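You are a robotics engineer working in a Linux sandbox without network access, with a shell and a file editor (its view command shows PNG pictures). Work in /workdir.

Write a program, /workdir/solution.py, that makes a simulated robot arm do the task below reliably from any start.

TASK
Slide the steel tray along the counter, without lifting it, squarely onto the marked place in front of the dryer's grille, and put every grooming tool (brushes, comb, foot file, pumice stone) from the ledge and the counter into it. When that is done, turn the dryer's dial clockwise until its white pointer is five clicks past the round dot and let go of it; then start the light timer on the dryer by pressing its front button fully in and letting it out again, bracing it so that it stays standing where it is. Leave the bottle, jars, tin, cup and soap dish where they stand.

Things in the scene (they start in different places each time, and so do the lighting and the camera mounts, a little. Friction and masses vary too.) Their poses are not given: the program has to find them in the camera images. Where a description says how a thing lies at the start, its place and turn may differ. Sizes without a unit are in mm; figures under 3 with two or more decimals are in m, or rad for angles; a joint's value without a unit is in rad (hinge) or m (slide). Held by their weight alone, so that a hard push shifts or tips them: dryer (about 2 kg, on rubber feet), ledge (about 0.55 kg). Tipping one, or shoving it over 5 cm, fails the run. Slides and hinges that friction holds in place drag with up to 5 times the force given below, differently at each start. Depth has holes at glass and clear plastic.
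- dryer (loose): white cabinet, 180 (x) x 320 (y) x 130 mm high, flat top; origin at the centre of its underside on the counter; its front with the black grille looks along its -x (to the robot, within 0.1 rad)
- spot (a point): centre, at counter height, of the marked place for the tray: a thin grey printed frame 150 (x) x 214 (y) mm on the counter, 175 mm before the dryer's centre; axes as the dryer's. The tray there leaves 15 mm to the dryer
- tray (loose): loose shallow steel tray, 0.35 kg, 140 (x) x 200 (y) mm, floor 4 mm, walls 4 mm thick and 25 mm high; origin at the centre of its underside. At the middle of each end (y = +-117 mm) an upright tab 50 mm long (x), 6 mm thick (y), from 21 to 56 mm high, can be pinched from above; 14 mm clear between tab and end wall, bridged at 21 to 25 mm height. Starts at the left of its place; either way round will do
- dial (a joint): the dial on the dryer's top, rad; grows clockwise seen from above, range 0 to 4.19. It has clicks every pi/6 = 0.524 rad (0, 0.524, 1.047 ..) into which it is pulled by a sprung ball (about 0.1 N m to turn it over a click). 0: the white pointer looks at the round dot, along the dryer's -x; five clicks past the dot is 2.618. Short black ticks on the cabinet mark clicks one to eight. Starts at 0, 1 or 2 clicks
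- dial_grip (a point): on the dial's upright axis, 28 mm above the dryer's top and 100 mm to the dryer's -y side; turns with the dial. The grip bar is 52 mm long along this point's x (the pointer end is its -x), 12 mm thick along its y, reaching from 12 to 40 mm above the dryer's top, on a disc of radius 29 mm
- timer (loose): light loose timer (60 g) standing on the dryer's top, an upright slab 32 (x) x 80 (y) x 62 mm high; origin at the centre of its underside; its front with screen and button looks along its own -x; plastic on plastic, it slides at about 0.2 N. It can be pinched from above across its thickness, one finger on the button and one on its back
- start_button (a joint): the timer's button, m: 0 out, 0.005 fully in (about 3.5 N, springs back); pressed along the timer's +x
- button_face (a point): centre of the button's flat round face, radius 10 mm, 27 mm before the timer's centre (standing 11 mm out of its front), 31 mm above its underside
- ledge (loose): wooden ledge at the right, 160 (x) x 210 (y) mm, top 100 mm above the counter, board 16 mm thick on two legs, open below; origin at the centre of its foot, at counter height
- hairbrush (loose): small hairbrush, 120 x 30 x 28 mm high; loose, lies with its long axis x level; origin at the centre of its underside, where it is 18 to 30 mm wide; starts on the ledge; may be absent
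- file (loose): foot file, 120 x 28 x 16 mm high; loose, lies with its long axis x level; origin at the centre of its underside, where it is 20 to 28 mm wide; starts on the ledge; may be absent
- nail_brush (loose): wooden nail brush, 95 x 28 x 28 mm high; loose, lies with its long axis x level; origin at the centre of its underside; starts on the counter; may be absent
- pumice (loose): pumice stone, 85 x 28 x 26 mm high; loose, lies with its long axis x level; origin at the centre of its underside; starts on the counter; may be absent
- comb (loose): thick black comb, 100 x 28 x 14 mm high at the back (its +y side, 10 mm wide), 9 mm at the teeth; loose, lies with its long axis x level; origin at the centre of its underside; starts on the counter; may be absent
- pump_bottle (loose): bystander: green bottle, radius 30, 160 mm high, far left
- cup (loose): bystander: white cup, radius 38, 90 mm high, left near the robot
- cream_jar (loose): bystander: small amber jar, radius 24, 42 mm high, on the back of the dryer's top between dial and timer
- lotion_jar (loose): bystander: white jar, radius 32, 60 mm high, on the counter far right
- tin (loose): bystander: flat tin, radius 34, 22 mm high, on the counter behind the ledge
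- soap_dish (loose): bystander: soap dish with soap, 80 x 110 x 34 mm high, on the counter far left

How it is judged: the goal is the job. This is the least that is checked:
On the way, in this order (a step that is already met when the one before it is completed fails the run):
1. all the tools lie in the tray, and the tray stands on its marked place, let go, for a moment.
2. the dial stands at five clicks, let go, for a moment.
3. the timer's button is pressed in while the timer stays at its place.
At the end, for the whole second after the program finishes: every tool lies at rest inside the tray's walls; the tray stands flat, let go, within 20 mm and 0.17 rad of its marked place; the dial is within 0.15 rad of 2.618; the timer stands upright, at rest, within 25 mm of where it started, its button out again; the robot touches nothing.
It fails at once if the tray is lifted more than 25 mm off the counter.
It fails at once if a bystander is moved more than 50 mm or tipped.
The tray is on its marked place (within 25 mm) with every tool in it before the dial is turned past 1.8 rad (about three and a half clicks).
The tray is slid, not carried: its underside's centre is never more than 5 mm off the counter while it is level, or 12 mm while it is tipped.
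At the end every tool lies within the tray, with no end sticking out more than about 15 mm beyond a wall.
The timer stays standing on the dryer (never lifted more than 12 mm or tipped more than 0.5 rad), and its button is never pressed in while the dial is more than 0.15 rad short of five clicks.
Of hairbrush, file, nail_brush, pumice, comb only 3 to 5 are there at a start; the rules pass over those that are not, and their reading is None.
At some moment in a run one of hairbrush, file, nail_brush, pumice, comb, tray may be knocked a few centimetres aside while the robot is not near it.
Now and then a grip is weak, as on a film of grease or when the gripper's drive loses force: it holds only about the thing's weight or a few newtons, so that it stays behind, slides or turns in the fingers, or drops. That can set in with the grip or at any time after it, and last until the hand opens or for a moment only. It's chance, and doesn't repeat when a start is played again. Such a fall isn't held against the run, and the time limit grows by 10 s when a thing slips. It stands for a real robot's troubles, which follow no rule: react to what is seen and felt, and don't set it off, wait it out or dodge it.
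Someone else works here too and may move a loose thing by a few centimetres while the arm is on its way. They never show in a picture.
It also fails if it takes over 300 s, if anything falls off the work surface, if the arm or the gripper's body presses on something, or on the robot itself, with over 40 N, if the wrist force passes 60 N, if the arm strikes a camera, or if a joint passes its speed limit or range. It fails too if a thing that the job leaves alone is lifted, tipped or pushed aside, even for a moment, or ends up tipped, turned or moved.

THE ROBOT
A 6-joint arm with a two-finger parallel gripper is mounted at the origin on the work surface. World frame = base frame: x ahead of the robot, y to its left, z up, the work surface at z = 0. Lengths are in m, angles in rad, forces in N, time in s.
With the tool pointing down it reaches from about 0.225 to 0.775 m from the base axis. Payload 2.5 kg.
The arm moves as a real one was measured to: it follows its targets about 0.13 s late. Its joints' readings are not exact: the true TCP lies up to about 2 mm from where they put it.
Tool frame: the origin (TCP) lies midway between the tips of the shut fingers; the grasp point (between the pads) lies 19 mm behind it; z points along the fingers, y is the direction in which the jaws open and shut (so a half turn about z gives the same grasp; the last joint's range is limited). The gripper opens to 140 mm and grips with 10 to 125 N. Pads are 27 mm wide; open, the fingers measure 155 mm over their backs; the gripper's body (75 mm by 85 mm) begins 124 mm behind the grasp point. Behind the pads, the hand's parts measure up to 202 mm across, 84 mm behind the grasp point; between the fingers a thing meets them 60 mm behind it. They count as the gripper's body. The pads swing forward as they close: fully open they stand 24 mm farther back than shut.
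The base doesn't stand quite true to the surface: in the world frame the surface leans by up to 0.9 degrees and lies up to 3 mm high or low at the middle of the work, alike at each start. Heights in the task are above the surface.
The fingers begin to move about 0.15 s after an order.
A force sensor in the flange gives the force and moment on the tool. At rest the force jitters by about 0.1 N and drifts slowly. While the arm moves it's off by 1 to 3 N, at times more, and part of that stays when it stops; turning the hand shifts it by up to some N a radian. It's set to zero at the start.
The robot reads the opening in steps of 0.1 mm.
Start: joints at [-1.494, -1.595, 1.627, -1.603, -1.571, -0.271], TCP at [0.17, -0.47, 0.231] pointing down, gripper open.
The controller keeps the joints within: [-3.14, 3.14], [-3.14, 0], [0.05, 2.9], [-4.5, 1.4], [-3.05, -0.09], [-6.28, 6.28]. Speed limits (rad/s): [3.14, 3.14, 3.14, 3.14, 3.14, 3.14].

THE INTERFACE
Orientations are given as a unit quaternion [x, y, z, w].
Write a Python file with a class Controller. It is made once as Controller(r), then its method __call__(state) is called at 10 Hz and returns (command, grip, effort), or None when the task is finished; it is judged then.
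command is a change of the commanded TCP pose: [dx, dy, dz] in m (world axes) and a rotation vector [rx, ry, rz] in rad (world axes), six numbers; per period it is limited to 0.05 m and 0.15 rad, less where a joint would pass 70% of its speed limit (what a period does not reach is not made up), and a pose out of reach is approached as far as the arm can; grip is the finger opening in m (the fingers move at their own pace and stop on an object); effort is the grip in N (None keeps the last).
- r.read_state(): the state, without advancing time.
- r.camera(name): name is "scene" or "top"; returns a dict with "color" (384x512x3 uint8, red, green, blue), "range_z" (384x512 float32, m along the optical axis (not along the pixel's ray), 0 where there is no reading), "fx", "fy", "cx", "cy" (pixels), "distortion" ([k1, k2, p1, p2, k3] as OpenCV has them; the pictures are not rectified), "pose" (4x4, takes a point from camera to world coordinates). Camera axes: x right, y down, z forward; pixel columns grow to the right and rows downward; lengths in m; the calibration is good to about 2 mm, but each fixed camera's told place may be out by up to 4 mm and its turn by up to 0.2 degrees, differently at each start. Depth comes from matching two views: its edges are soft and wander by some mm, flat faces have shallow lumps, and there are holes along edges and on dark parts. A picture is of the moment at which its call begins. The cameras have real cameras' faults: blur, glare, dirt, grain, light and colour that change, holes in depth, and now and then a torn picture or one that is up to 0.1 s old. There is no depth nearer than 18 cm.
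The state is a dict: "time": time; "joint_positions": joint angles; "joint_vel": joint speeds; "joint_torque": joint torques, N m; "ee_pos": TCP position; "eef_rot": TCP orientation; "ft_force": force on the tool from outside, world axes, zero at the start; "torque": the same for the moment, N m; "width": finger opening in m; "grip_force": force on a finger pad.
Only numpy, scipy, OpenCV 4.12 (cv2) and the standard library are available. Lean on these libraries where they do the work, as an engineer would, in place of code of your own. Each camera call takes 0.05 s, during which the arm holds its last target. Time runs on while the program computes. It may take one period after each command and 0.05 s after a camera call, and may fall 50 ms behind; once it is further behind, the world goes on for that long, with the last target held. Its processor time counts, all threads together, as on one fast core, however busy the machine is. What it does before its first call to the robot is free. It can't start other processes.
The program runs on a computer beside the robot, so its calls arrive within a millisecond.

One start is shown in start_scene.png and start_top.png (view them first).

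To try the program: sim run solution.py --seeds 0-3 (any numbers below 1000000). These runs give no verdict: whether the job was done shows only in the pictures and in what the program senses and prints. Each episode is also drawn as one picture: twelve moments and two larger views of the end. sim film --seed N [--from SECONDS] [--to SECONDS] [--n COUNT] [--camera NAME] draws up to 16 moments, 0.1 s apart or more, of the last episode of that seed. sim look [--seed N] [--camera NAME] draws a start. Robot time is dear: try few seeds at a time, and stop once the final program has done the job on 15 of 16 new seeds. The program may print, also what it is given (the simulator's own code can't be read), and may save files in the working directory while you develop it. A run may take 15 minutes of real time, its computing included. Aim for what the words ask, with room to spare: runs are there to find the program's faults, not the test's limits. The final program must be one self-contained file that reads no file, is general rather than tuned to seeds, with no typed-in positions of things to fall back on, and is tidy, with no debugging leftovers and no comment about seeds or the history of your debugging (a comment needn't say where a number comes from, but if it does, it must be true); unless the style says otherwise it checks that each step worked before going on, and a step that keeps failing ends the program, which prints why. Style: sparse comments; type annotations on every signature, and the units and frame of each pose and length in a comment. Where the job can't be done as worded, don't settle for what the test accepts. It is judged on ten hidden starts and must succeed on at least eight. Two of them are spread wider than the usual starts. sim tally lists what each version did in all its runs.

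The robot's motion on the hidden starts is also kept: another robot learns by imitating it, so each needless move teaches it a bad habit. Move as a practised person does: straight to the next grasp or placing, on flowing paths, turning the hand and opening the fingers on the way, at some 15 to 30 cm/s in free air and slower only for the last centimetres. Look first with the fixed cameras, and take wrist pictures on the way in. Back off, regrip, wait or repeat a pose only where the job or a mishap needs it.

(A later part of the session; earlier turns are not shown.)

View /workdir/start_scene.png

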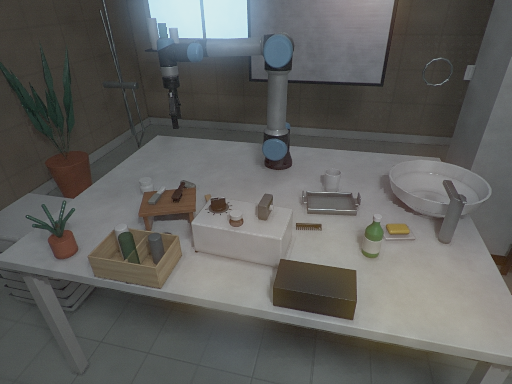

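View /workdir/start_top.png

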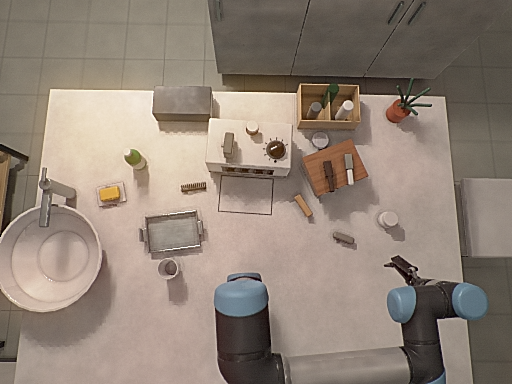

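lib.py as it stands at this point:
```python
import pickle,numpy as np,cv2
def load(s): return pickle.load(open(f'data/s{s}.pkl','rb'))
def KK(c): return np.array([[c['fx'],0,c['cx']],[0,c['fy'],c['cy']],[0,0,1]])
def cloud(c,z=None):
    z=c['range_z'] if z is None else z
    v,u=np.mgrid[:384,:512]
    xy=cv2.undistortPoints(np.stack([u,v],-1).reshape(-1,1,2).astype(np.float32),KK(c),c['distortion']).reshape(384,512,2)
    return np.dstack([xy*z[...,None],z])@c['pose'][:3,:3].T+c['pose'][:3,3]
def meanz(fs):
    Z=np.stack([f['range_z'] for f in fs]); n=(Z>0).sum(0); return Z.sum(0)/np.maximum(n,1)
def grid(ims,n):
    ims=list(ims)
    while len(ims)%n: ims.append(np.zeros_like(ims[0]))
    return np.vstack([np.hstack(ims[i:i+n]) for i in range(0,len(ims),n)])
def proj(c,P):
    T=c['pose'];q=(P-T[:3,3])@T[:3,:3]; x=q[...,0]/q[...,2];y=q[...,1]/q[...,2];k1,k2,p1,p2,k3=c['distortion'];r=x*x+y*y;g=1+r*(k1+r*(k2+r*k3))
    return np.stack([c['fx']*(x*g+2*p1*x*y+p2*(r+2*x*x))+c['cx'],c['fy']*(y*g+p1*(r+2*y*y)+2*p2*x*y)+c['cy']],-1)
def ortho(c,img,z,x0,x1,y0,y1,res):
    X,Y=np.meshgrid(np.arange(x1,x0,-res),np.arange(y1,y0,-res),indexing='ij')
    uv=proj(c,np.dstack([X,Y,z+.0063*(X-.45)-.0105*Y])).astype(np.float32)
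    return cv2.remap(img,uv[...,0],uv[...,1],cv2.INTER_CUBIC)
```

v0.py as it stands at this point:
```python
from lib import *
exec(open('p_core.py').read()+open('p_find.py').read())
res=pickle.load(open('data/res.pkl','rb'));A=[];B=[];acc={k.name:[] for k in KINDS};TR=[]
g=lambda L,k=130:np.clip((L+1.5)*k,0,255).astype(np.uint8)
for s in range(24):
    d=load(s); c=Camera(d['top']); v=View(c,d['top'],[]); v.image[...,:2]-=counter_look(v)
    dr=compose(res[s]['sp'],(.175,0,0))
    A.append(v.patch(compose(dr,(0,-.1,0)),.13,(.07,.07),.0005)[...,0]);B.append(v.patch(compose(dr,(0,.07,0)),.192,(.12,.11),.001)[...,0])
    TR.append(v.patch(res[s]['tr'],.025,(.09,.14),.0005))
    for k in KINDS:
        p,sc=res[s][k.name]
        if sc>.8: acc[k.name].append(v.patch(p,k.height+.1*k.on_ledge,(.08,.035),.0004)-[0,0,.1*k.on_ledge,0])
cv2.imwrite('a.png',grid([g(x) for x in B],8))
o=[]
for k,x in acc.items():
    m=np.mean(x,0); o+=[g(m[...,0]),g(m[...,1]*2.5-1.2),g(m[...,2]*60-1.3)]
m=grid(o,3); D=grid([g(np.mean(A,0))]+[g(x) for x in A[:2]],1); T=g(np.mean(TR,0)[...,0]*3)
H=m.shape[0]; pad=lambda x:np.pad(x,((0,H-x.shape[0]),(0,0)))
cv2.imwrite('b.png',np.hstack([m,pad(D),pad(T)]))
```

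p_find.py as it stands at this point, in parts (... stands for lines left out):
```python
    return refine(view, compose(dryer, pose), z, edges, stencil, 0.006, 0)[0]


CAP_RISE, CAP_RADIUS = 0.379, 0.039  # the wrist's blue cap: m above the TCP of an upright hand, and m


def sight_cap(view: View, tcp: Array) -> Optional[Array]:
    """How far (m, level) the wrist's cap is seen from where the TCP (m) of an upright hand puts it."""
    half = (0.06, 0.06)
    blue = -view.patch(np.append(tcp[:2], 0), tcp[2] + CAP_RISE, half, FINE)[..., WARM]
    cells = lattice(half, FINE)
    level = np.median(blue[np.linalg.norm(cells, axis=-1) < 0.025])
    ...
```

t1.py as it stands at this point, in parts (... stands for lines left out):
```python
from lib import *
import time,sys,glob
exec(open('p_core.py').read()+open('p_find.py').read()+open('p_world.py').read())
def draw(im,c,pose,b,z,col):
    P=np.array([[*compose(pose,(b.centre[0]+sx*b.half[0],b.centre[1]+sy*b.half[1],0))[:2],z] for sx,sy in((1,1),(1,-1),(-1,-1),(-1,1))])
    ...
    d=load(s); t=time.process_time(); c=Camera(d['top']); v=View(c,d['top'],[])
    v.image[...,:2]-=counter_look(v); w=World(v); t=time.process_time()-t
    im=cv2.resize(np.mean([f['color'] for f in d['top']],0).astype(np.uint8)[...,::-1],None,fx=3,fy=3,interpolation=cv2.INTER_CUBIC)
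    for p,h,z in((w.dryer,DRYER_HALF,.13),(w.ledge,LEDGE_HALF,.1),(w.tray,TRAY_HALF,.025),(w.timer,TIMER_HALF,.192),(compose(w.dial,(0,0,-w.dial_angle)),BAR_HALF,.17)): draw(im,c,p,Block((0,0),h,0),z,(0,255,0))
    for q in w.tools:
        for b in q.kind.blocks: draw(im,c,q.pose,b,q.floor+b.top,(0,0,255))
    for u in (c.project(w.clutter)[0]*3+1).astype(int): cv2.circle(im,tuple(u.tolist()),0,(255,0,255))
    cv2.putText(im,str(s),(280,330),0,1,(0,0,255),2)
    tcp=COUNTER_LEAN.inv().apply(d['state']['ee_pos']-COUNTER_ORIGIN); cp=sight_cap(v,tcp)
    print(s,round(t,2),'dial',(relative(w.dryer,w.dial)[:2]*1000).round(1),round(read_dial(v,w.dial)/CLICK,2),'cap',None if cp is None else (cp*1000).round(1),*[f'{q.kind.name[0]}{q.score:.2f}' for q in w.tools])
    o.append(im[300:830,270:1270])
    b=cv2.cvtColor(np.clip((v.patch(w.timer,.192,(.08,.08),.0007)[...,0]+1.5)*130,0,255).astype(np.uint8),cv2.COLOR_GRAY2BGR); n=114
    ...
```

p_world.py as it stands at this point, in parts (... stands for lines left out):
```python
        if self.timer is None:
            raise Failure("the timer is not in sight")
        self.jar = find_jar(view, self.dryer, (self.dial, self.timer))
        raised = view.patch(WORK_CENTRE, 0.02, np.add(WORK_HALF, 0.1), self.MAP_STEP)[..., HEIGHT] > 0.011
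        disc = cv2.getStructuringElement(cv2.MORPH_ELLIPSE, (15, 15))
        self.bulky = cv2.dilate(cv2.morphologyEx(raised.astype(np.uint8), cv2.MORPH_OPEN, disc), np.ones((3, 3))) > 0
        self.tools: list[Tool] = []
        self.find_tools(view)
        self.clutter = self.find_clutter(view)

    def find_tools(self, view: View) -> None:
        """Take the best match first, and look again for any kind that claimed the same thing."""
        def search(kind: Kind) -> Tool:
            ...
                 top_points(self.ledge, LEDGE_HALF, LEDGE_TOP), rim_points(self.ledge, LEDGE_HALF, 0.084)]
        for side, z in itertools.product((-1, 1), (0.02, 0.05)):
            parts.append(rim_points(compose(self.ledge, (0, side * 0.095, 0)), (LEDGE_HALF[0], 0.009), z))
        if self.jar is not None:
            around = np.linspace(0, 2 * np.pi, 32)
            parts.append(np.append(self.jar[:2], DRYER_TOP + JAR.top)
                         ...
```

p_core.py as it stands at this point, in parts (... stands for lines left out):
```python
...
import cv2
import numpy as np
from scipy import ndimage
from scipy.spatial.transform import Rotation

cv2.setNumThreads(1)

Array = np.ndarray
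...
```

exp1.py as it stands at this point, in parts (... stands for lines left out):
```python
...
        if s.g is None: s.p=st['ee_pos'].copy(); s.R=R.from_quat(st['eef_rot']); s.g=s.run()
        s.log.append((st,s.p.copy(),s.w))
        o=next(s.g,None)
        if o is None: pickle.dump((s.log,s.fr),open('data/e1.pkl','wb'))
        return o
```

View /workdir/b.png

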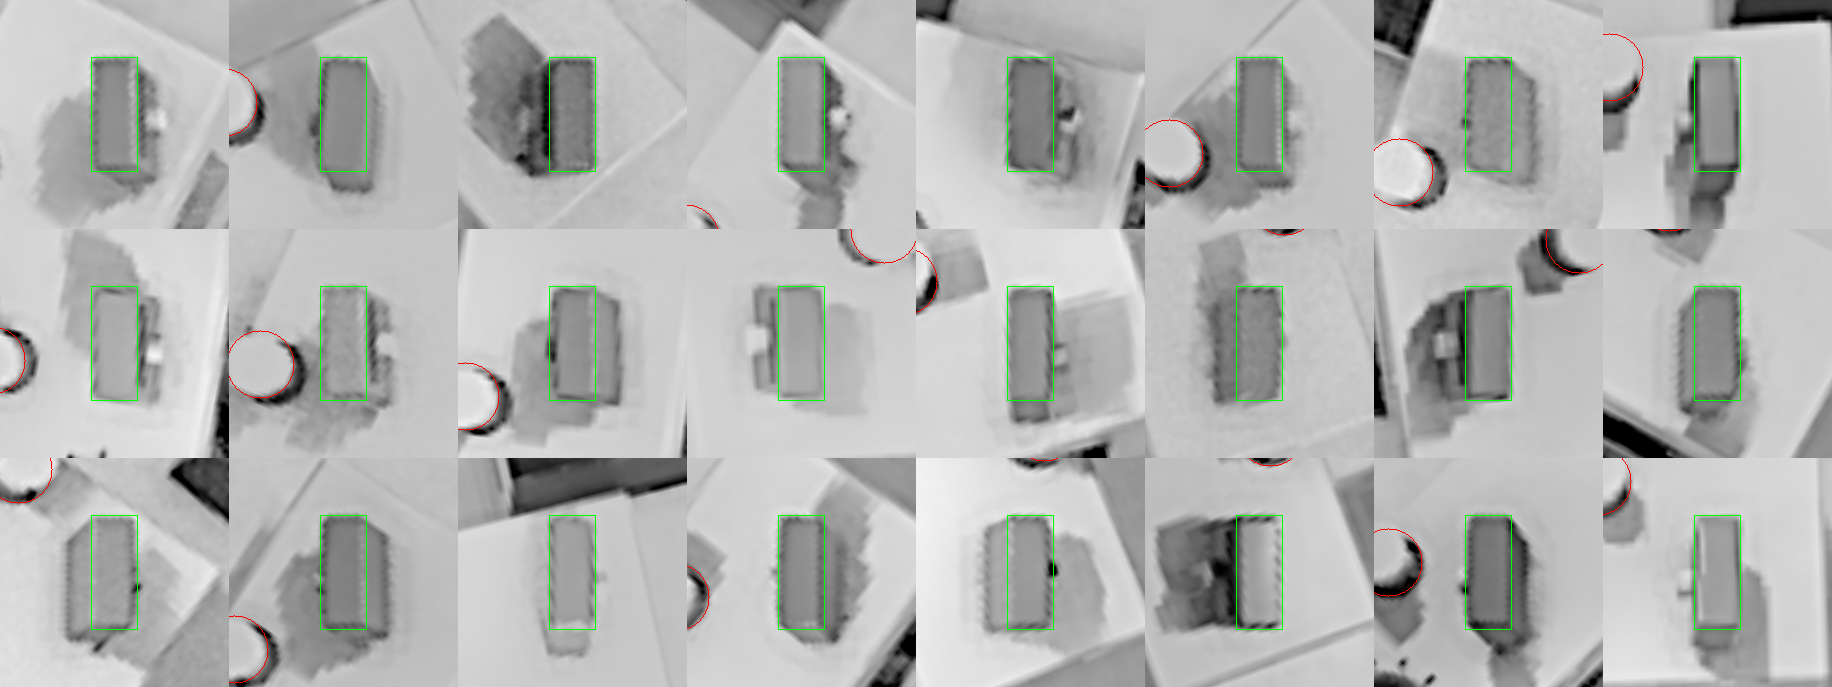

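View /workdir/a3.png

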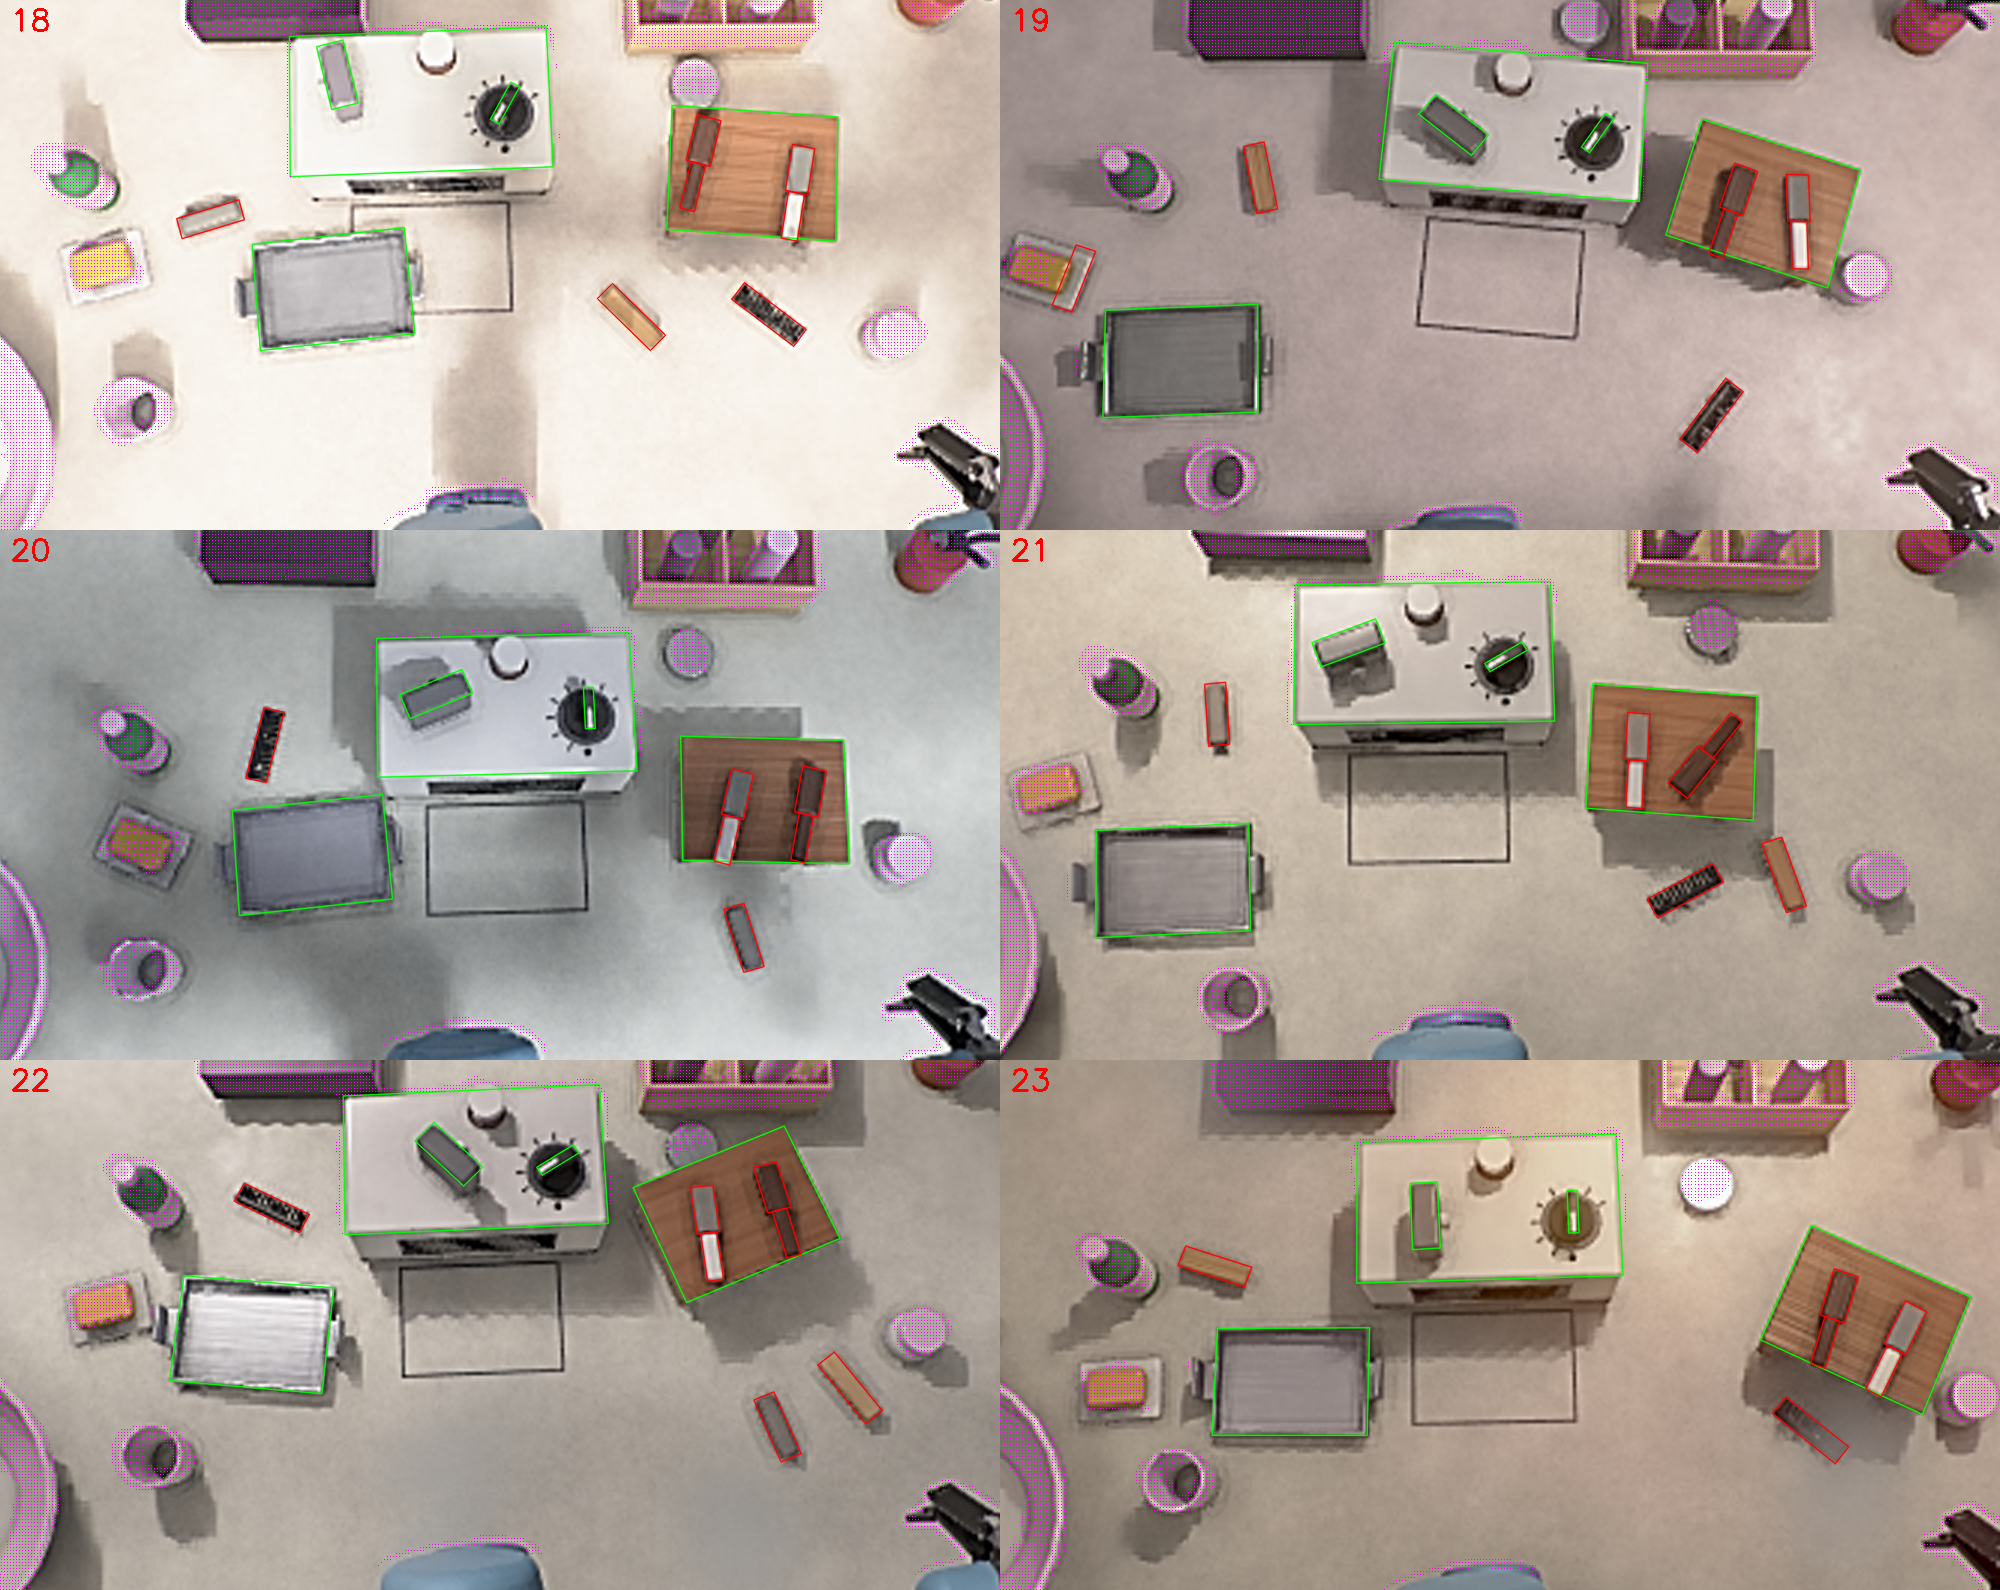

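```bash
cd /workdir; python3 - <<'E'
s=open('p_find.py').read()
s=s.replace('''CAP_RISE, CAP_RADIUS =''','''SOAP, DISH = Block((0, 0), (0.024, 0.038), 0.034), Block((0, 0), (0.04, 0.055), 0.016)


def find_soap_dish(view: View) -> Optional[Array]:
    """Flat pose of the soap dish, by its yellow soap."""
    step, radius = 0.005, 0.06
    patch = view.patch(WORK_CENTRE, SOAP.top, np.add(WORK_HALF, radius), step)
    soap = soft(patch[..., WARM] - 0.2, 0.2) * soft(0.016 - np.abs(patch[..., HEIGHT] - 0.03), 0.008)

    def stencil(cells: Array) -> Array:
        distance = SOAP.distance(cells)
        return share(soft(-distance, step)) - 0.5 * share(soft(0.004 - np.abs(distance - 0.008), step))

    pose, score = sweep(soap, stencil, radius, step, np.arange(0, np.pi, np.pi / 16))
    find_soap_dish.s=score
    if score < 0.55:
        return None
    return fit_top(view, compose(WORK_CENTRE, pose), DISH.half, 0.01, 0.006)


CAP_RISE, CAP_RADIUS =''')
s=s.replace("# the wrist's blue cap: m above the TCP of an upright hand, and m","# the wrist's blue cap: m behind the TCP of an upright hand, and m")
s=s.replace('''def sight_cap(view: View, tcp: Array) -> Optional[Array]:
    """How far (m, level) the wrist's cap is seen from where the TCP (m) of an upright hand puts it."""''','''def sight_cap(view: View, cap: Array) -> Optional[Array]:
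    """How far (m, level) the wrist's cap is seen from the point (m) where the joints put it."""''').replace("np.append(tcp[:2], 0), tcp[2] + CAP_RISE,","np.append(cap[:2], 0), cap[2],")
open('p_find.py','w').write(s)
s=open('p_world.py').read()
s=s.replace('''        raised = view.patch(WORK_CENTRE, 0.02, np.add(WORK_HALF, 0.1), self.MAP_STEP)[..., HEIGHT] > 0.011
        disc = cv2.getStructuringElement(cv2.MORPH_ELLIPSE, (15, 15))
        self.bulky = cv2.dilate(cv2.morphologyEx(raised.astype(np.uint8), cv2.MORPH_OPEN, disc), np.ones((3, 3))) > 0
''','''        self.dish = find_soap_dish(view)
        self.bulky = self.find_bulky(view)
''')
s=s.replace('''    def find_tools(''','''    def find_bulky(self, view: View) -> Array:
        """A map, about WORK_CENTRE, of the things on the counter that are too broad to be tools."""
        z = 0.02
        patch = view.patch(WORK_CENTRE, z, np.add(WORK_HALF, 0.1), self.MAP_STEP)
        cells = cells_of(patch, WORK_CENTRE, self.MAP_STEP)
        disc = cv2.getStructuringElement(cv2.MORPH_ELLIPSE, (15, 15))
        broad = cv2.morphologyEx((patch[..., HEIGHT] > 0.011).astype(np.uint8), cv2.MORPH_OPEN, disc)
        bulky = cv2.dilate(broad, np.ones((3, 3))) > 0
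        on_ledge = view.camera.onto(np.dstack([cells, np.full(bulky.shape, z)]), LEDGE_TOP)
        bulky &= (box_distance(on_ledge, self.ledge, LEDGE_HALF) > 0.02) | (on_ledge[..., 0] > self.ledge[0])
        if self.dish is not None:
            bulky |= box_distance(cells, self.dish, DISH.half) < 0.008
        return bulky

    def find_tools(''')
s=s.replace('''        if self.jar is not None:''','''        if self.dish is not None:
            parts.append(top_points(self.dish, DISH.half, DISH.top))
        if self.jar is not None:''')
open('p_world.py','w').write(s)
s=open('t1.py').read()
s=s.replace("cp=sight_cap(v,tcp)","cp=sight_cap(v,tcp+COUNTER_LEAN.inv().apply([0,0,CAP_RISE]))").replace("print(s,round(t,2),","cl=w.clutter;cl=cl[(cl[:,1]>.25)&(cl[:,1]<.56)&(cl[:,0]<.36)];print(s,round(t,2),'cup',cl[:,2].max().round(3),'soap',round(find_soap_dish.s,2),")
s=s.replace("(w.timer,TIMER_HALF,.192),","(w.timer,TIMER_HALF,.192),(w.dish,DISH.half,.01),")
open('t1.py','w').write(s)
E
cat > v0.py <<'E'
from lib import *
exec(open('p_core.py').read()+open('p_find.py').read()+open('p_world.py').read())
A=[]
for s in (0,1,2,5,8,13,19,21,23):
    d=load(s); c=Camera(d['top']); v=View(c,d['top'],[]); v.image[...,:2]-=counter_look(v); w=World(v)
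    sp=compose(w.dial,(-.155,.1,0)); A.append(v.patch(sp,0,(.09,.12),.0005)[...,0])
m=np.mean(A,0); px=m[100:-100].mean(0); py=m[:,60:-60].mean(1)
print([(np.argmin(px[:60])-180)/2,(np.argmin(px[300:345])+120)/2],[(np.argmin(py[:60])-240)/2,(np.argmin(py[420:])+180)/2])
E
python3 v0.py;python3 t1.py 0 24
cat > p_arm.py <<'E'


# ---------------------------------------------------------------- the hand among things
# A hand pose is the TCP (x, y, z) with (yaw, pitch, roll) from upright. The hand frame has x across
# the pads, y along the jaws and z back along the fingers.

FINGER, PAD = 0.0075, 0.0135  # a finger's thickness at the tip and a pad's half width, m
UPPER_ARM, FOREARM, SHOULDER_Z, WRIST_SIDE, WRIST_LINK, HAND = 0.425, 0.392, 0.1625, 0.133, 0.1, 0.344  # m


def attitude(pose: Array) -> Rotation:
    return Rotation.from_euler("ZYX", pose[..., 3:])


def upright(flat: Array, z: float) -> Array:
    """The upright hand pose at a flat pose and height z (m)."""
    return np.array([flat[0], flat[1], z, flat[2], 0.0, 0.0])


def flat_of(pose: Array) -> Array:
    return pose[[0, 1, 3]]


def hand_boxes(width: float) -> Array:
    """The hand at this opening (m) as boxes without a top: half x, half y, z of the underside (m)."""
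    jaw = width / 2
    knuckle = jaw + 0.031
    return np.array([(PAD, jaw + FINGER, 0.0), (PAD, jaw + 0.011, 0.018), (PAD, jaw + 0.015, 0.04),
                     (0.019, knuckle, 0.058), (0.019, max(knuckle, (knuckle + 0.066) / 2), 0.095),
                     (0.019, max(knuckle, 0.066), 0.12), (0.043, 0.043, 0.138)])


def near(points: Array, pose: Array, floor: float, radius: float = 0.16) -> Array:
    """The points (m) within `radius` (m) of a pose that stand above the height `floor` (m)."""
    return points[(np.linalg.norm(points[:, :2] - pose[:2], axis=1) < radius) & (points[:, 2] > floor + 0.002)]


def clearance(points: Array, pose: Array, width: float) -> float:
    """Least distance (m) from points (m) to the hand coming in to a pose at this opening (m)."""
    local = attitude(pose).apply(points - pose[:3], inverse=True).reshape(-1, 1, 3)
    over = np.dstack([np.abs(local[..., :2]), -local[..., 2]]) - hand_boxes(width) * (1, 1, -1)
    distance = np.linalg.norm(np.maximum(over, 0), axis=-1) + np.minimum(over.max(axis=-1), 0)
    return float(distance.min(initial=1.0))


def arm_links(pose: Array, width: float) -> list[tuple[Array, Array, float]]:
    """The arm at a hand pose as capsules: two ends and a radius, m."""
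    _, jaws, back = attitude(pose).as_matrix().T
    tcp, up = pose[:3], np.array([0.0, 0.0, 1.0])
    wrist = tcp + (HAND - WRIST_LINK) * back + WRIST_LINK * back
    bearing = np.arctan2(wrist[1], wrist[0]) - np.arcsin(min(WRIST_SIDE / np.hypot(*wrist[:2]), 1))
    out, left = np.array([np.cos(bearing), np.sin(bearing), 0]), np.array([-np.sin(bearing), np.cos(bearing), 0])
    link = np.cross(left, back)
    inner = wrist - WRIST_LINK * link / np.linalg.norm(link)
    fore = inner - WRIST_SIDE * left
    shoulder = SHOULDER_Z * up
    span = min(np.linalg.norm(fore - shoulder), UPPER_ARM + FOREARM)
    lift = (np.arctan2(fore[2] - SHOULDER_Z, fore @ out)
            + np.arccos((UPPER_ARM ** 2 + span ** 2 - FOREARM ** 2) / (2 * UPPER_ARM * span)))
    elbow = shoulder + UPPER_ARM * (np.cos(lift) * out + np.sin(lift) * up)
    links = [(shoulder, shoulder + 0.14 * left, 0.09), (shoulder + 0.14 * left, elbow + 0.14 * left, 0.06),
             (elbow + 0.16 * left, elbow, 0.07), (elbow, fore, 0.048), (fore - 0.02 * left, inner, 0.047),
             (inner - 0.015 * link, wrist, 0.047), (tcp + 0.17 * back, wrist + 0.02 * back, 0.046)]
    for side in (-jaws, jaws):
        knuckle = tcp + (width / 2 + 0.015) * side + 0.075 * back
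        links += [(tcp + (width / 2 + 0.004) * side, knuckle, 0.016), (knuckle, tcp + 0.05 * side + 0.16 * back, 0.022)]
    return links


def sight_gap(camera: Camera, links: list[tuple[Array, Array, float]], points: Array) -> float:
    """By how much (m, on the counter) the arm stays clear of points (m) as the camera sees them."""
    targets = camera.onto(np.reshape(points, (-1, 1, 3)), 0.0)
    starts, ends, radii = (np.array(column) for column in zip(*links))
    scale = camera.pos[2] / (camera.pos[2] - np.maximum(starts[:, 2], ends[:, 2]))
    starts, ends = camera.onto(starts, 0.0), camera.onto(ends, 0.0)
    axes = ends - starts
    along = np.clip(((targets - starts) * axes).sum(axis=-1) / ((axes ** 2).sum(axis=-1) + 1e-9), 0, 1)
    return float((np.linalg.norm(targets - starts - along[..., None] * axes, axis=-1) - radii * scale).min())


@dataclass
class Grasp:
    pose: Array  # hand pose
    width: float  # opening on the way in, m
    room: float  # clearance to other things, m
    along: float = 0.0  # place of the TCP along the tool's x, m
    rise: float = 0.0  # height of the TCP above the tool's underside, m


def plan_grasp(points: Array, tool: Tool, yaw: float) -> Grasp:
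    """The plainest grasp across a tool that keeps clear of points (m), turning least from `yaw`.

    A wide opening is preferred, as it still takes in a tool that is nudged after the last look.
    """
    kind = tool.kind
    points = near(points, tool.pose, tool.floor, 0.2)
    heading = yaw + wrap(tool.pose[2] - yaw, np.pi)
    widths = ((0.1, 0.0), (0.08, 0.0004), (0.064, 0.001), (0.052, 0.002), (0.043, 0.004))
    shifts = (0.0, 0.012, 0.022, 0.03) if len(kind.blocks) > 1 else (0.0, -0.012, 0.012, -0.022, 0.022)
    options = [(cost + 0.08 * abs(shift) + 0.007 * abs(pitch) + 0.012 * abs(roll), width, shift, pitch, roll)
               for (width, cost), shift, pitch, roll in itertools.product(
                   widths, shifts, (0.0, -0.25, 0.25, -0.5, 0.5), (0.0, -0.12, 0.12, -0.24, 0.24, -0.36, 0.36))]
    best, best_value = None, -np.inf
    for cost, width, shift, pitch, roll in sorted(options):
        if 0.012 - cost <= best_value:
            break
        dip = PAD * abs(np.sin(pitch)) + (width / 2 + FINGER / 2) * abs(np.sin(roll))
        rise = max(0.0035 + dip, kind.height - 0.014 - kind.half[1] * abs(roll))
        bite = kind.height - rise - kind.half[1] * abs(roll) + PAD * abs(np.sin(pitch))
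        if bite < 0.005 or (pitch and roll and abs(pitch) + abs(roll) > 0.65):
            continue
        along = kind.grip_x + shift
        pose = np.array([*compose(tool.pose, (along, 0, 0))[:2], tool.floor + rise, heading, pitch, roll])
        if np.hypot(*(pose[:3] + attitude(pose).apply((0, 0, HAND)))[:2]) < 0.29:
            continue
        room = clearance(points, pose, width)
        if min(room, 0.012) - cost > best_value:
            best, best_value = Grasp(pose, width, room, along, rise), min(room, 0.012) - cost
    return best


def plan_pinch(points: Array, pose: Array, floor: float, widths: tuple[float, ...]) -> Grasp:
    """The widest of these openings (m) that has room at a hand pose, else the one with the most."""
    points = near(points, pose, floor)
    grasps = [Grasp(pose, width, clearance(points, pose, width)) for width in widths]
    return next((grasp for grasp in grasps if grasp.room > 0.01), grasps[-1])


def plan_placing(world: World, tool: Tool, grasp: Grasp) -> tuple[Array, Array]:
    """The hand pose that lays a held tool in the tray, at or near its slot, and the tool's flat pose then."""
    pitch = grasp.pose[4]
    yaw = grasp.pose[3] + wrap(world.tray[2] - grasp.pose[3], np.pi)
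    if pitch * np.cos(yaw) > 0:  # it would lean against the dryer
        yaw += np.pi * np.sign(grasp.pose[3] - yaw)
    tool_yaw = tool.pose[2] + yaw - grasp.pose[3]
    points = near(world.obstacles(tool), world.tray, TRAY_WALL, 0.24)
    best, best_cost = None, np.inf
    for y in sorted(np.append(np.linspace(-0.069, 0.069, 47), tool.slot), key=partial(math.hypot, y=0)):
        pass
    for detour, y in sorted((abs(y - tool.slot), y) for y in [tool.slot, *np.linspace(-0.069, 0.069, 47)]):
        if 0.3 * detour >= best_cost:
            break
        lying = np.append(compose(world.tray, (0, y, 0))[:2], tool_yaw)
        below = points[box_distance(points, lying, tool.kind.half) < 0.002, 2].max(initial=TRAY_WALL)
        pose = np.array([*compose(lying, (grasp.along, 0, 0))[:2], below + grasp.rise + 0.0015, yaw, pitch, 0.0])
        drop = 0.0
        while drop < 0.04 and clearance(points, pose + (0, 0, drop, 0, 0, 0), 2 * tool.kind.half[1] + 0.001) < 0.003:
            drop += 0.0015
        cost = 0.3 * detour + max(drop - 0.004, 0) + 3 * (below - TRAY_WALL)
        if cost < best_cost:
            best, best_cost = (pose + (0, 0, drop, 0, 0, 0), lying), cost
    return best


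def plan_slide(world: World) -> tuple[Array, list[Tool]]:
    """Flat poses of the tray from where it is to its place, and the loose tools in its way."""
    start = relative(world.spot, world.tray)
    loose = [tool for tool in world.tools if not world.stowed(tool) and not tool.lost and tool.floor < 0.05]
    fixed = near(world.obstacles("tray", *world.tools), (world.spot + world.tray) / 2, 0.0, np.hypot(*start[:2]) / 2 + 0.2)
    outlines = [rim_points(tool.pose, tool.kind.half, 0) for tool in loose]
    u = np.linspace(0, 1, 61)[:, None]

    def room(path: Array, points: Array) -> float:
        """Clearance (m) along the path; what starts closer only counts if the tray closes in on it."""
        gaps = np.array([np.minimum(box_distance(points, pose, TRAY_HALF), box_distance(points, pose, (0.025, 0.12)))
                         for pose in path[::4]])
        return float((gaps + np.maximum(0.006 - gaps[0], 0)).min(initial=1.0))

    best, best_value = None, -np.inf
    options = itertools.product((1.0, 2.0, 4.0, 0.5), (1.5, 4.0), (0.0, 0.015, 0.035, 0.06))
    for cost, x_haste, turn_haste, bow in sorted((0.0004 * abs(np.log(x * t / 1.5)) + 0.06 * b, x, t, b) for x, t, b in options):
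        if 0.012 - cost <= best_value:
            break
        left = np.hstack([(1 - u) ** x_haste if x_haste >= 1 else 1 - u ** 2, 1 - u, (1 - u) ** turn_haste])
        local = start * left - np.array([bow, 0, 0]) * 6.75 * u * (1 - u) ** 2
        path = np.array([compose(world.spot, pose) for pose in local])
        rooms = [room(path, points) for points in outlines]
        value = min(room(path, fixed), 0.012) - cost - 0.004 * sum(gap < 0.002 for gap in rooms)
        if value > best_value:
            best, best_value = (path, [tool for tool, gap in zip(loose, rooms) if gap < 0.002]), value
    return best


class Airspace:
    """The height (m) that the hand must keep over each part of the counter, and paths above it."""

    STEP, HALF, SIDE_GAP, TOP_GAP = 0.005, 0.9, 0.02, 0.014  # m

    def __init__(self, points: Array) -> None:
        size = int(2 * self.HALF / self.STEP) + 1
        tops = np.zeros((size, size), np.float32)
        np.maximum.at(tops, self.index(points), points[:, 2])
        reach = 2 * int(self.SIDE_GAP / self.STEP) + 1
        self.tops = cv2.dilate(tops, cv2.getStructuringElement(cv2.MORPH_ELLIPSE, (reach, reach)))

    def index(self, points: Array) -> tuple[Array, Array]:
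        cells = ((np.clip(points[..., :2], -self.HALF, self.HALF) + self.HALF) / self.STEP + 0.5).astype(int)
        return cells[..., 0], cells[..., 1]

    @staticmethod
    def underside(width: float, load: Optional[Array]) -> Array:
        """Points (m, hand frame) under the hand at this opening (m), and under its load."""
        parts = [] if load is None else [load]
        for half_x, half_y, z in hand_boxes(width)[[0, 3, 5, 6]]:
            parts.append([(x, y, z) for x in (-half_x, half_x) for y in np.linspace(-half_y, half_y, int(half_y / 0.013) + 2)])
        return np.vstack(parts)

    def shortfall(self, points: Array) -> Array:
        """How far (m) the worst of each set of points (m) is too low."""
        return (self.tops[self.index(points)] + self.TOP_GAP - points[..., 2]).max(axis=-1)

    def hover(self, pose: Array, body: Array, least: float) -> Array:
        """The point (m) back along the fingers, `least` (m) or more, at which the hand is in free air."""
        backs = pose[:3] + np.arange(least, 0.2, 0.005)[:, None] * attitude(pose).apply((0, 0, 1))
        short = self.shortfall(backs[:, None] + attitude(pose).apply(body))
        return backs[np.argmin(np.maximum(short, 0))]

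    def route(self, start: Array, velocity: Array, goal: Array, bodies: tuple[Array, Array],
              laden: bool, landing: bool) -> tuple[Array, int]:
        """Hand poses from start to goal, and the index at which the hand is in free air.

        The path leaves along the fingers, or along `velocity` (m/s) if the hand is moving, and arrives
        along them if `landing`. `bodies` are the hand's undersides as it leaves and as it travels.
        """
        speed = np.linalg.norm(velocity)
        leave = start[:3] if speed > 0.1 else self.hover(start, np.vstack(bodies), 0.0)
        arrive = self.hover(goal, bodies[1], 0.02) if landing else goal[:3]
        chord = arrive - leave
        length = np.linalg.norm(chord) + 1e-6
        lifting = np.linalg.norm(leave - start[:3]) > 0.001
        away = velocity / speed if speed > 0.1 else attitude(start).apply((0, 0, 1)) if lifting else chord / length
        inward = attitude(goal).apply((0, 0, 1)) if landing else -chord / length
        side = np.cross((0, 0, 1), chord) / length
        handle = np.clip(0.15 * length, 0.015, 0.05)
        a, b, lift, bow = np.array(list(itertools.product(
            (handle, 0.09, 0.17), (handle, 0.09, 0.17), (0, 0.04, 0.09, 0.16), (0, -0.05, 0.05, -0.11, 0.11, -0.2, 0.2)))).T[..., None]
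        first, last = leave + a * away, arrive + b * inward
        bulge = lift * np.array([0, 0, 1]) + bow * side
        controls = np.stack([leave + 0 * a, first, (2 * first + last) / 3 + bulge, (first + 2 * last) / 3 + bulge,
                             last, arrive + 0 * a], axis=1)

        def curves(count: int, chosen: Any) -> tuple[Array, Array]:
            u = np.linspace(0, 1, count)[:, None]
            k = np.arange(6)
            return (comb(5, k) * u ** k * (1 - u) ** (5 - k)) @ controls[chosen], start[3:] + u * u * (3 - 2 * u) * (goal - start)[3:]

        places, angles = curves(24, slice(None))
        offsets = np.einsum("nij,pj->npi", Rotation.from_euler("ZYX", angles).as_matrix(), bodies[1])
        steps = np.linalg.norm(np.diff(places, axis=1), axis=-1)
        stretch = np.hypot(np.sqrt(np.maximum((places[..., :2] ** 2).sum(axis=-1) - WRIST_SIDE ** 2, 0)) - WRIST_LINK,
                           places[..., 2] + HAND - SHOULDER_Z)
        costs = steps.sum(axis=1) + 20 * np.maximum(stretch.max(axis=1) - 0.79, 0)
        costs += 20 * np.maximum(0.28 - np.linalg.norm(places[..., :2], axis=-1).min(axis=1), 0)
        if laden:  # what may drop should not pass over other things
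            costs += 1.5 * (steps * (self.tops[self.index(places[:, 1:])] > 0.06)).sum(axis=1)
        best, best_cost = 0, np.inf
        for option in np.argsort(costs):
            if costs[option] >= best_cost:
                break
            short = np.maximum(self.shortfall(places[option, :, None] + offsets), 0)
            cost = costs[option] + 20 * short.max() + 2 * short.sum()
            if cost < best_cost:
                best, best_cost = option, cost
        curve = np.hstack(curves(100, best))
        return np.vstack([np.linspace(start, curve[0], 20, endpoint=False), curve, np.linspace(curve[-1], goal, 21)[1:]]), 20
E
python3 - <<'E'
s=open('p_arm.py').read()
s=s.replace('''    for y in sorted(np.append(np.linspace(-0.069, 0.069, 47), tool.slot), key=partial(math.hypot, y=0)):
        pass
''','').replace("tcp + (HAND - WRIST_LINK) * back + WRIST_LINK * back","tcp + HAND * back")
open('p_arm.py','w').write(s)
s=open('p_core.py').read()
s=s.replace("import Rotation\n","import Rotation\nfrom scipy.special import comb\n")
open('p_core.py','w').write(s)
E
cat > t2.py <<'E'
from lib import *
import time,sys,glob
exec(''.join(open(f'p_{n}.py').read() for n in('core','find','world','arm')))
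for s in range(int(sys.argv[1]),int(sys.argv[2])):
    d=load(s); c=Camera(d['top']); st=d['state']; v=View(c,d['top'],arm_links(np.r_[st['ee_pos'],-1.223,0,0],.14))
    v.image[...,:2]-=counter_look(v); w=World(v)
    t=time.process_time();path,bl=plan_slide(w); t=time.process_time()-t
    print(s,'slide',round(t,3),[b.kind.name for b in bl],(relative(w.spot,path[20])/relative(w.spot,path[0])).round(2))
    w.tray=w.spot
    for q in w.tools:
        t=time.process_time();g=plan_grasp(w.obstacles(q),q,0); t=time.process_time()-t
        if g.width<.064 or g.pose[4:].any() or g.room<.01 or g.along!=q.kind.grip_x: print('    ',q.kind.name,round(t,3),'w',g.width,'room',round(g.room,3),'along',round(g.along,3),'rise',round(g.rise,3),g.pose[4:],'ledge gap',box_distance(q.pose,w.ledge,LEDGE_HALF).round(3))
    g=plan_pinch(w.obstacles('timer'),upright(compose(w.timer,(0,0,np.pi/2)),.152),.13,(.1,.085,.074,.064))
    if g.width<.08: print('     timer',g.width,round(g.room,3))
E
python3 t2.py 0 24
cat > v0.py <<'E'
from lib import *
exec(''.join(open(f'p_{n}.py').read() for n in('core','find','world','arm')))
log,fr=pickle.load(open('data/e1.pkl','rb'));d=load(0);c=Camera(d['top']);o=[]
for st,a,b in [(d['state'],d['top'][0],0)]+fr[:1]+fr[2:]:
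    R=COUNTER_LEAN.inv()*Rotation.from_quat(st['eef_rot'])*Rotation.from_euler('x',np.pi)
    v=View(c,[a],arm_links(np.r_[COUNTER_LEAN.inv().apply(st['ee_pos']-COUNTER_ORIGIN),R.as_euler('ZYX')],st['width']))
    im=a['color'][...,::-1].copy(); im[v.image[...,3]==0,2]=200;o.append(im)
cv2.imwrite('a.png',grid(o,3))
E
python3 v0.py
```

View /workdir/a.png

```text
[np.float64(-73.0), np.float64(73.0)] [np.float64(-105.0), np.float64(105.5)]
0 0.8 cup 0.108 soap 0.95 dial [ -19.6 -100.9] 0.0 cap [0.4 0.3] p0.85 c0.92 h0.88 f1.08 n0.93
1 0.8 cup 0.108 soap 0.96 dial [ -20.6 -100.6] 1.0 cap [-0.4  1.6] p0.93 c0.83 h0.87 n0.94
2 0.74 cup 0.107 soap 0.75 dial [ -20.2 -100.5] 1.0 cap [ 0.9 -1. ] p0.85 c1.00 h0.90 f1.10 n0.99
3 0.75 cup 0.11 soap 0.95 dial [ -19.5 -100.1] 1.0 cap [ 0.8 -0.3] p0.78 c1.04 h0.80 f1.10 n0.96
4 1.15 cup 0.108 soap 0.95 dial [ -20.8 -103.1] 1.0 cap [-2.3  1.4] p0.88 h0.85 n0.97
5 1.07 cup 0.106 soap 0.94 dial [-20.3 -99.8] 1.0 cap [-0.4  1.2] p0.82 c0.98 h0.84 f1.01
6 0.78 cup 0.108 soap 0.95 dial [ -20.2 -102.3] 2.0 cap [-0.3  1. ] p0.87 c1.02 h0.86 f1.05 n0.98
7 0.92 cup 0.107 soap 0.97 dial [ -20.1 -102.5] 1.0 cap [-2.9 -0.4] p0.85 h0.86 f1.08 n0.98
8 0.84 cup 0.105 soap 0.98 dial [ -20.  -100.4] 1.0 cap [-2.1 -4.8] p0.82 c0.91 f1.01 n0.94
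9 0.86 cup 0.108 soap 0.92 dial [ -20.4 -103.8] 1.0 cap [1.4 4.5] c1.05 f1.05 n0.70
10 0.75 cup 0.11 soap 0.96 dial [-19.2 -98.5] 0.0 cap [ 0.8 -1.6] p0.85 c1.07 h0.94 f1.02 n0.94
11 0.76 cup 0.106 soap 0.93 dial [ -19.9 -102.1] 1.0 cap None p0.86 c0.74 h0.71 f1.00 n0.70
12 1.0 cup 0.106 soap 0.96 dial [ -20.4 -102.5] 2.0 cap [-2.6  1.2] c1.00 h0.89 f1.06 n0.95
13 1.11 cup 0.109 soap 0.94 dial [ -19.8 -100.4] 1.0 cap [-1.5  1.2] c0.98 h0.79 n0.95
14 0.73 cup 0.109 soap 0.97 dial [ -19.9 -100. ] 1.0 cap [1.6 1.8] p0.81 c1.07 h0.90 f1.01 n0.95
15 1.03 cup 0.106 soap 0.97 dial [-19.5 -99.9] 0.0 cap [ 2.5 -3.4] p0.91 c1.11 f0.99 n0.96
16 0.89 cup 0.107 soap 0.95 dial [ -20.3 -102.8] 2.0 cap [-4.1 -0.8] p0.92 c0.91 h0.90 f1.07 n0.89
17 0.94 cup 0.102 soap 0.97 dial [ -19.9 -100.2] 1.0 cap [-2.5  2.2] p0.85 c1.06 h0.83 n0.94
18 0.98 cup 0.106 soap 0.94 dial [ -20.3 -103.5] 1.0 cap [0.7 2.2] p0.82 c0.98 h0.92 f0.99 n0.97
19 1.11 cup 0.108 soap 0.94 dial [-20.7 -99.9] 1.0 cap [4.5 1.9] c0.97 h0.83 f0.99 n0.98
20 1.12 cup 0.109 soap 0.97 dial [-19.6 -99.7] 0.0 cap [ 2.8 -1.3] p0.84 c0.94 h0.89 f0.96
21 0.97 cup 0.108 soap 0.96 dial [ -19.7 -100. ] 2.0 cap [ 1.7 -1.4] p0.90 c1.02 h0.90 f1.02 n0.96
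22 0.95 cup 0.106 soap 0.96 dial [ -20.8 -100.3] 2.0 cap [-4.7 -1.2] p0.88 c1.09 h0.89 f1.06 n0.90
23 1.09 cup 0.111 soap 0.94 dial [ -21.1 -100.8] 0.0 cap [-0.2 -3.2] c0.55 h0.98 f1.00 n0.94
0 slide 0.02 [] [0.89 0.67 0.2 ]
1 slide 0.01 [] [0.67 0.67 0.54]
     pumice 0.006 w 0.1 room 0.015 along 0.012 rise 0.012 [0. 0.] ledge gap 0.06
2 slide 0.009 [] [0.67 0.67 0.54]
     comb 0.004 w 0.1 room 0.02 along 0.022 rise 0.004 [0. 0.] ledge gap 0.108
3 slide 0.008 [] [0.67 0.67 0.54]
4 slide 0.008 [] [0.67 0.67 0.54]
     pumice 0.006 w 0.064 room 0.013 along 0.0 rise 0.01 [ 0.   -0.12] ledge gap 0.118
5 slide 0.173 [] [0.67 0.67 0.54]
     timer 0.064 0.002
6 slide 0.011 [] [0.67 0.67 0.54]
     timer 0.064 0.012
7 slide 0.006 [] [0.67 0.67 0.54]
     nail_brush 0.013 w 0.052 room 0.012 along 0.0 rise 0.012 [ 0.   -0.12] ledge gap 0.061
8 slide 0.008 [] [0.67 0.67 0.54]
     comb 0.007 w 0.052 room 0.012 along 0.0 rise 0.007 [0.   0.12] ledge gap 0.183
     nail_brush 0.004 w 0.064 room 0.012 along 0.012 rise 0.014 [0. 0.] ledge gap 0.161
9 slide 0.006 [] [0.67 0.67 0.54]
     nail_brush 0.076 w 0.052 room 0.012 along -0.022 rise 0.014 [-0.5  -0.12] ledge gap 0.012
     timer 0.064 -0.001
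10 slide 0.008 [] [0.67 0.67 0.54]
     pumice 0.017 w 0.064 room 0.012 along 0.0 rise 0.012 [0.   0.24] ledge gap 0.061
11 slide 0.01 [] [0.67 0.67 0.54]
12 slide 0.006 [] [0.67 0.67 0.54]
13 slide 0.008 [] [0.67 0.67 0.54]
14 slide 0.007 [] [0.67 0.67 0.54]
15 slide 0.006 [] [0.67 0.67 0.54]
16 slide 0.008 [] [0.67 0.67 0.54]
     nail_brush 0.004 w 0.08 room 0.012 along 0.012 rise 0.014 [0. 0.] ledge gap 0.495
17 slide 0.01 [] [0.67 0.67 0.54]
     pumice 0.028 w 0.064 room 0.012 along -0.022 rise 0.012 [-0.25  0.  ] ledge gap 0.043
     nail_brush 0.065 w 0.064 room 0.012 along -0.022 rise 0.015 [-0.25 -0.24] ledge gap 0.041
18 slide 0.006 [] [0.67 0.67 0.54]
19 slide 0.01 [] [0.67 0.67 0.54]
20 slide 0.149 [] [-1.36  0.67  0.54]
21 slide 0.01 [] [0.67 0.67 0.54]
     file 0.004 w 0.064 room 0.016 along 0.02 rise 0.004 [0. 0.] ledge gap -0.058
22 slide 0.224 [] [0.67 0.67 0.54]
     timer 0.064 0.009
23 slide 0.007 [] [0.67 0.67 0.54]
     comb 0.029 w 0.043 room 0.012 along -0.022 rise 0.01 [-0.25 -0.12] ledge gap 0.057
```

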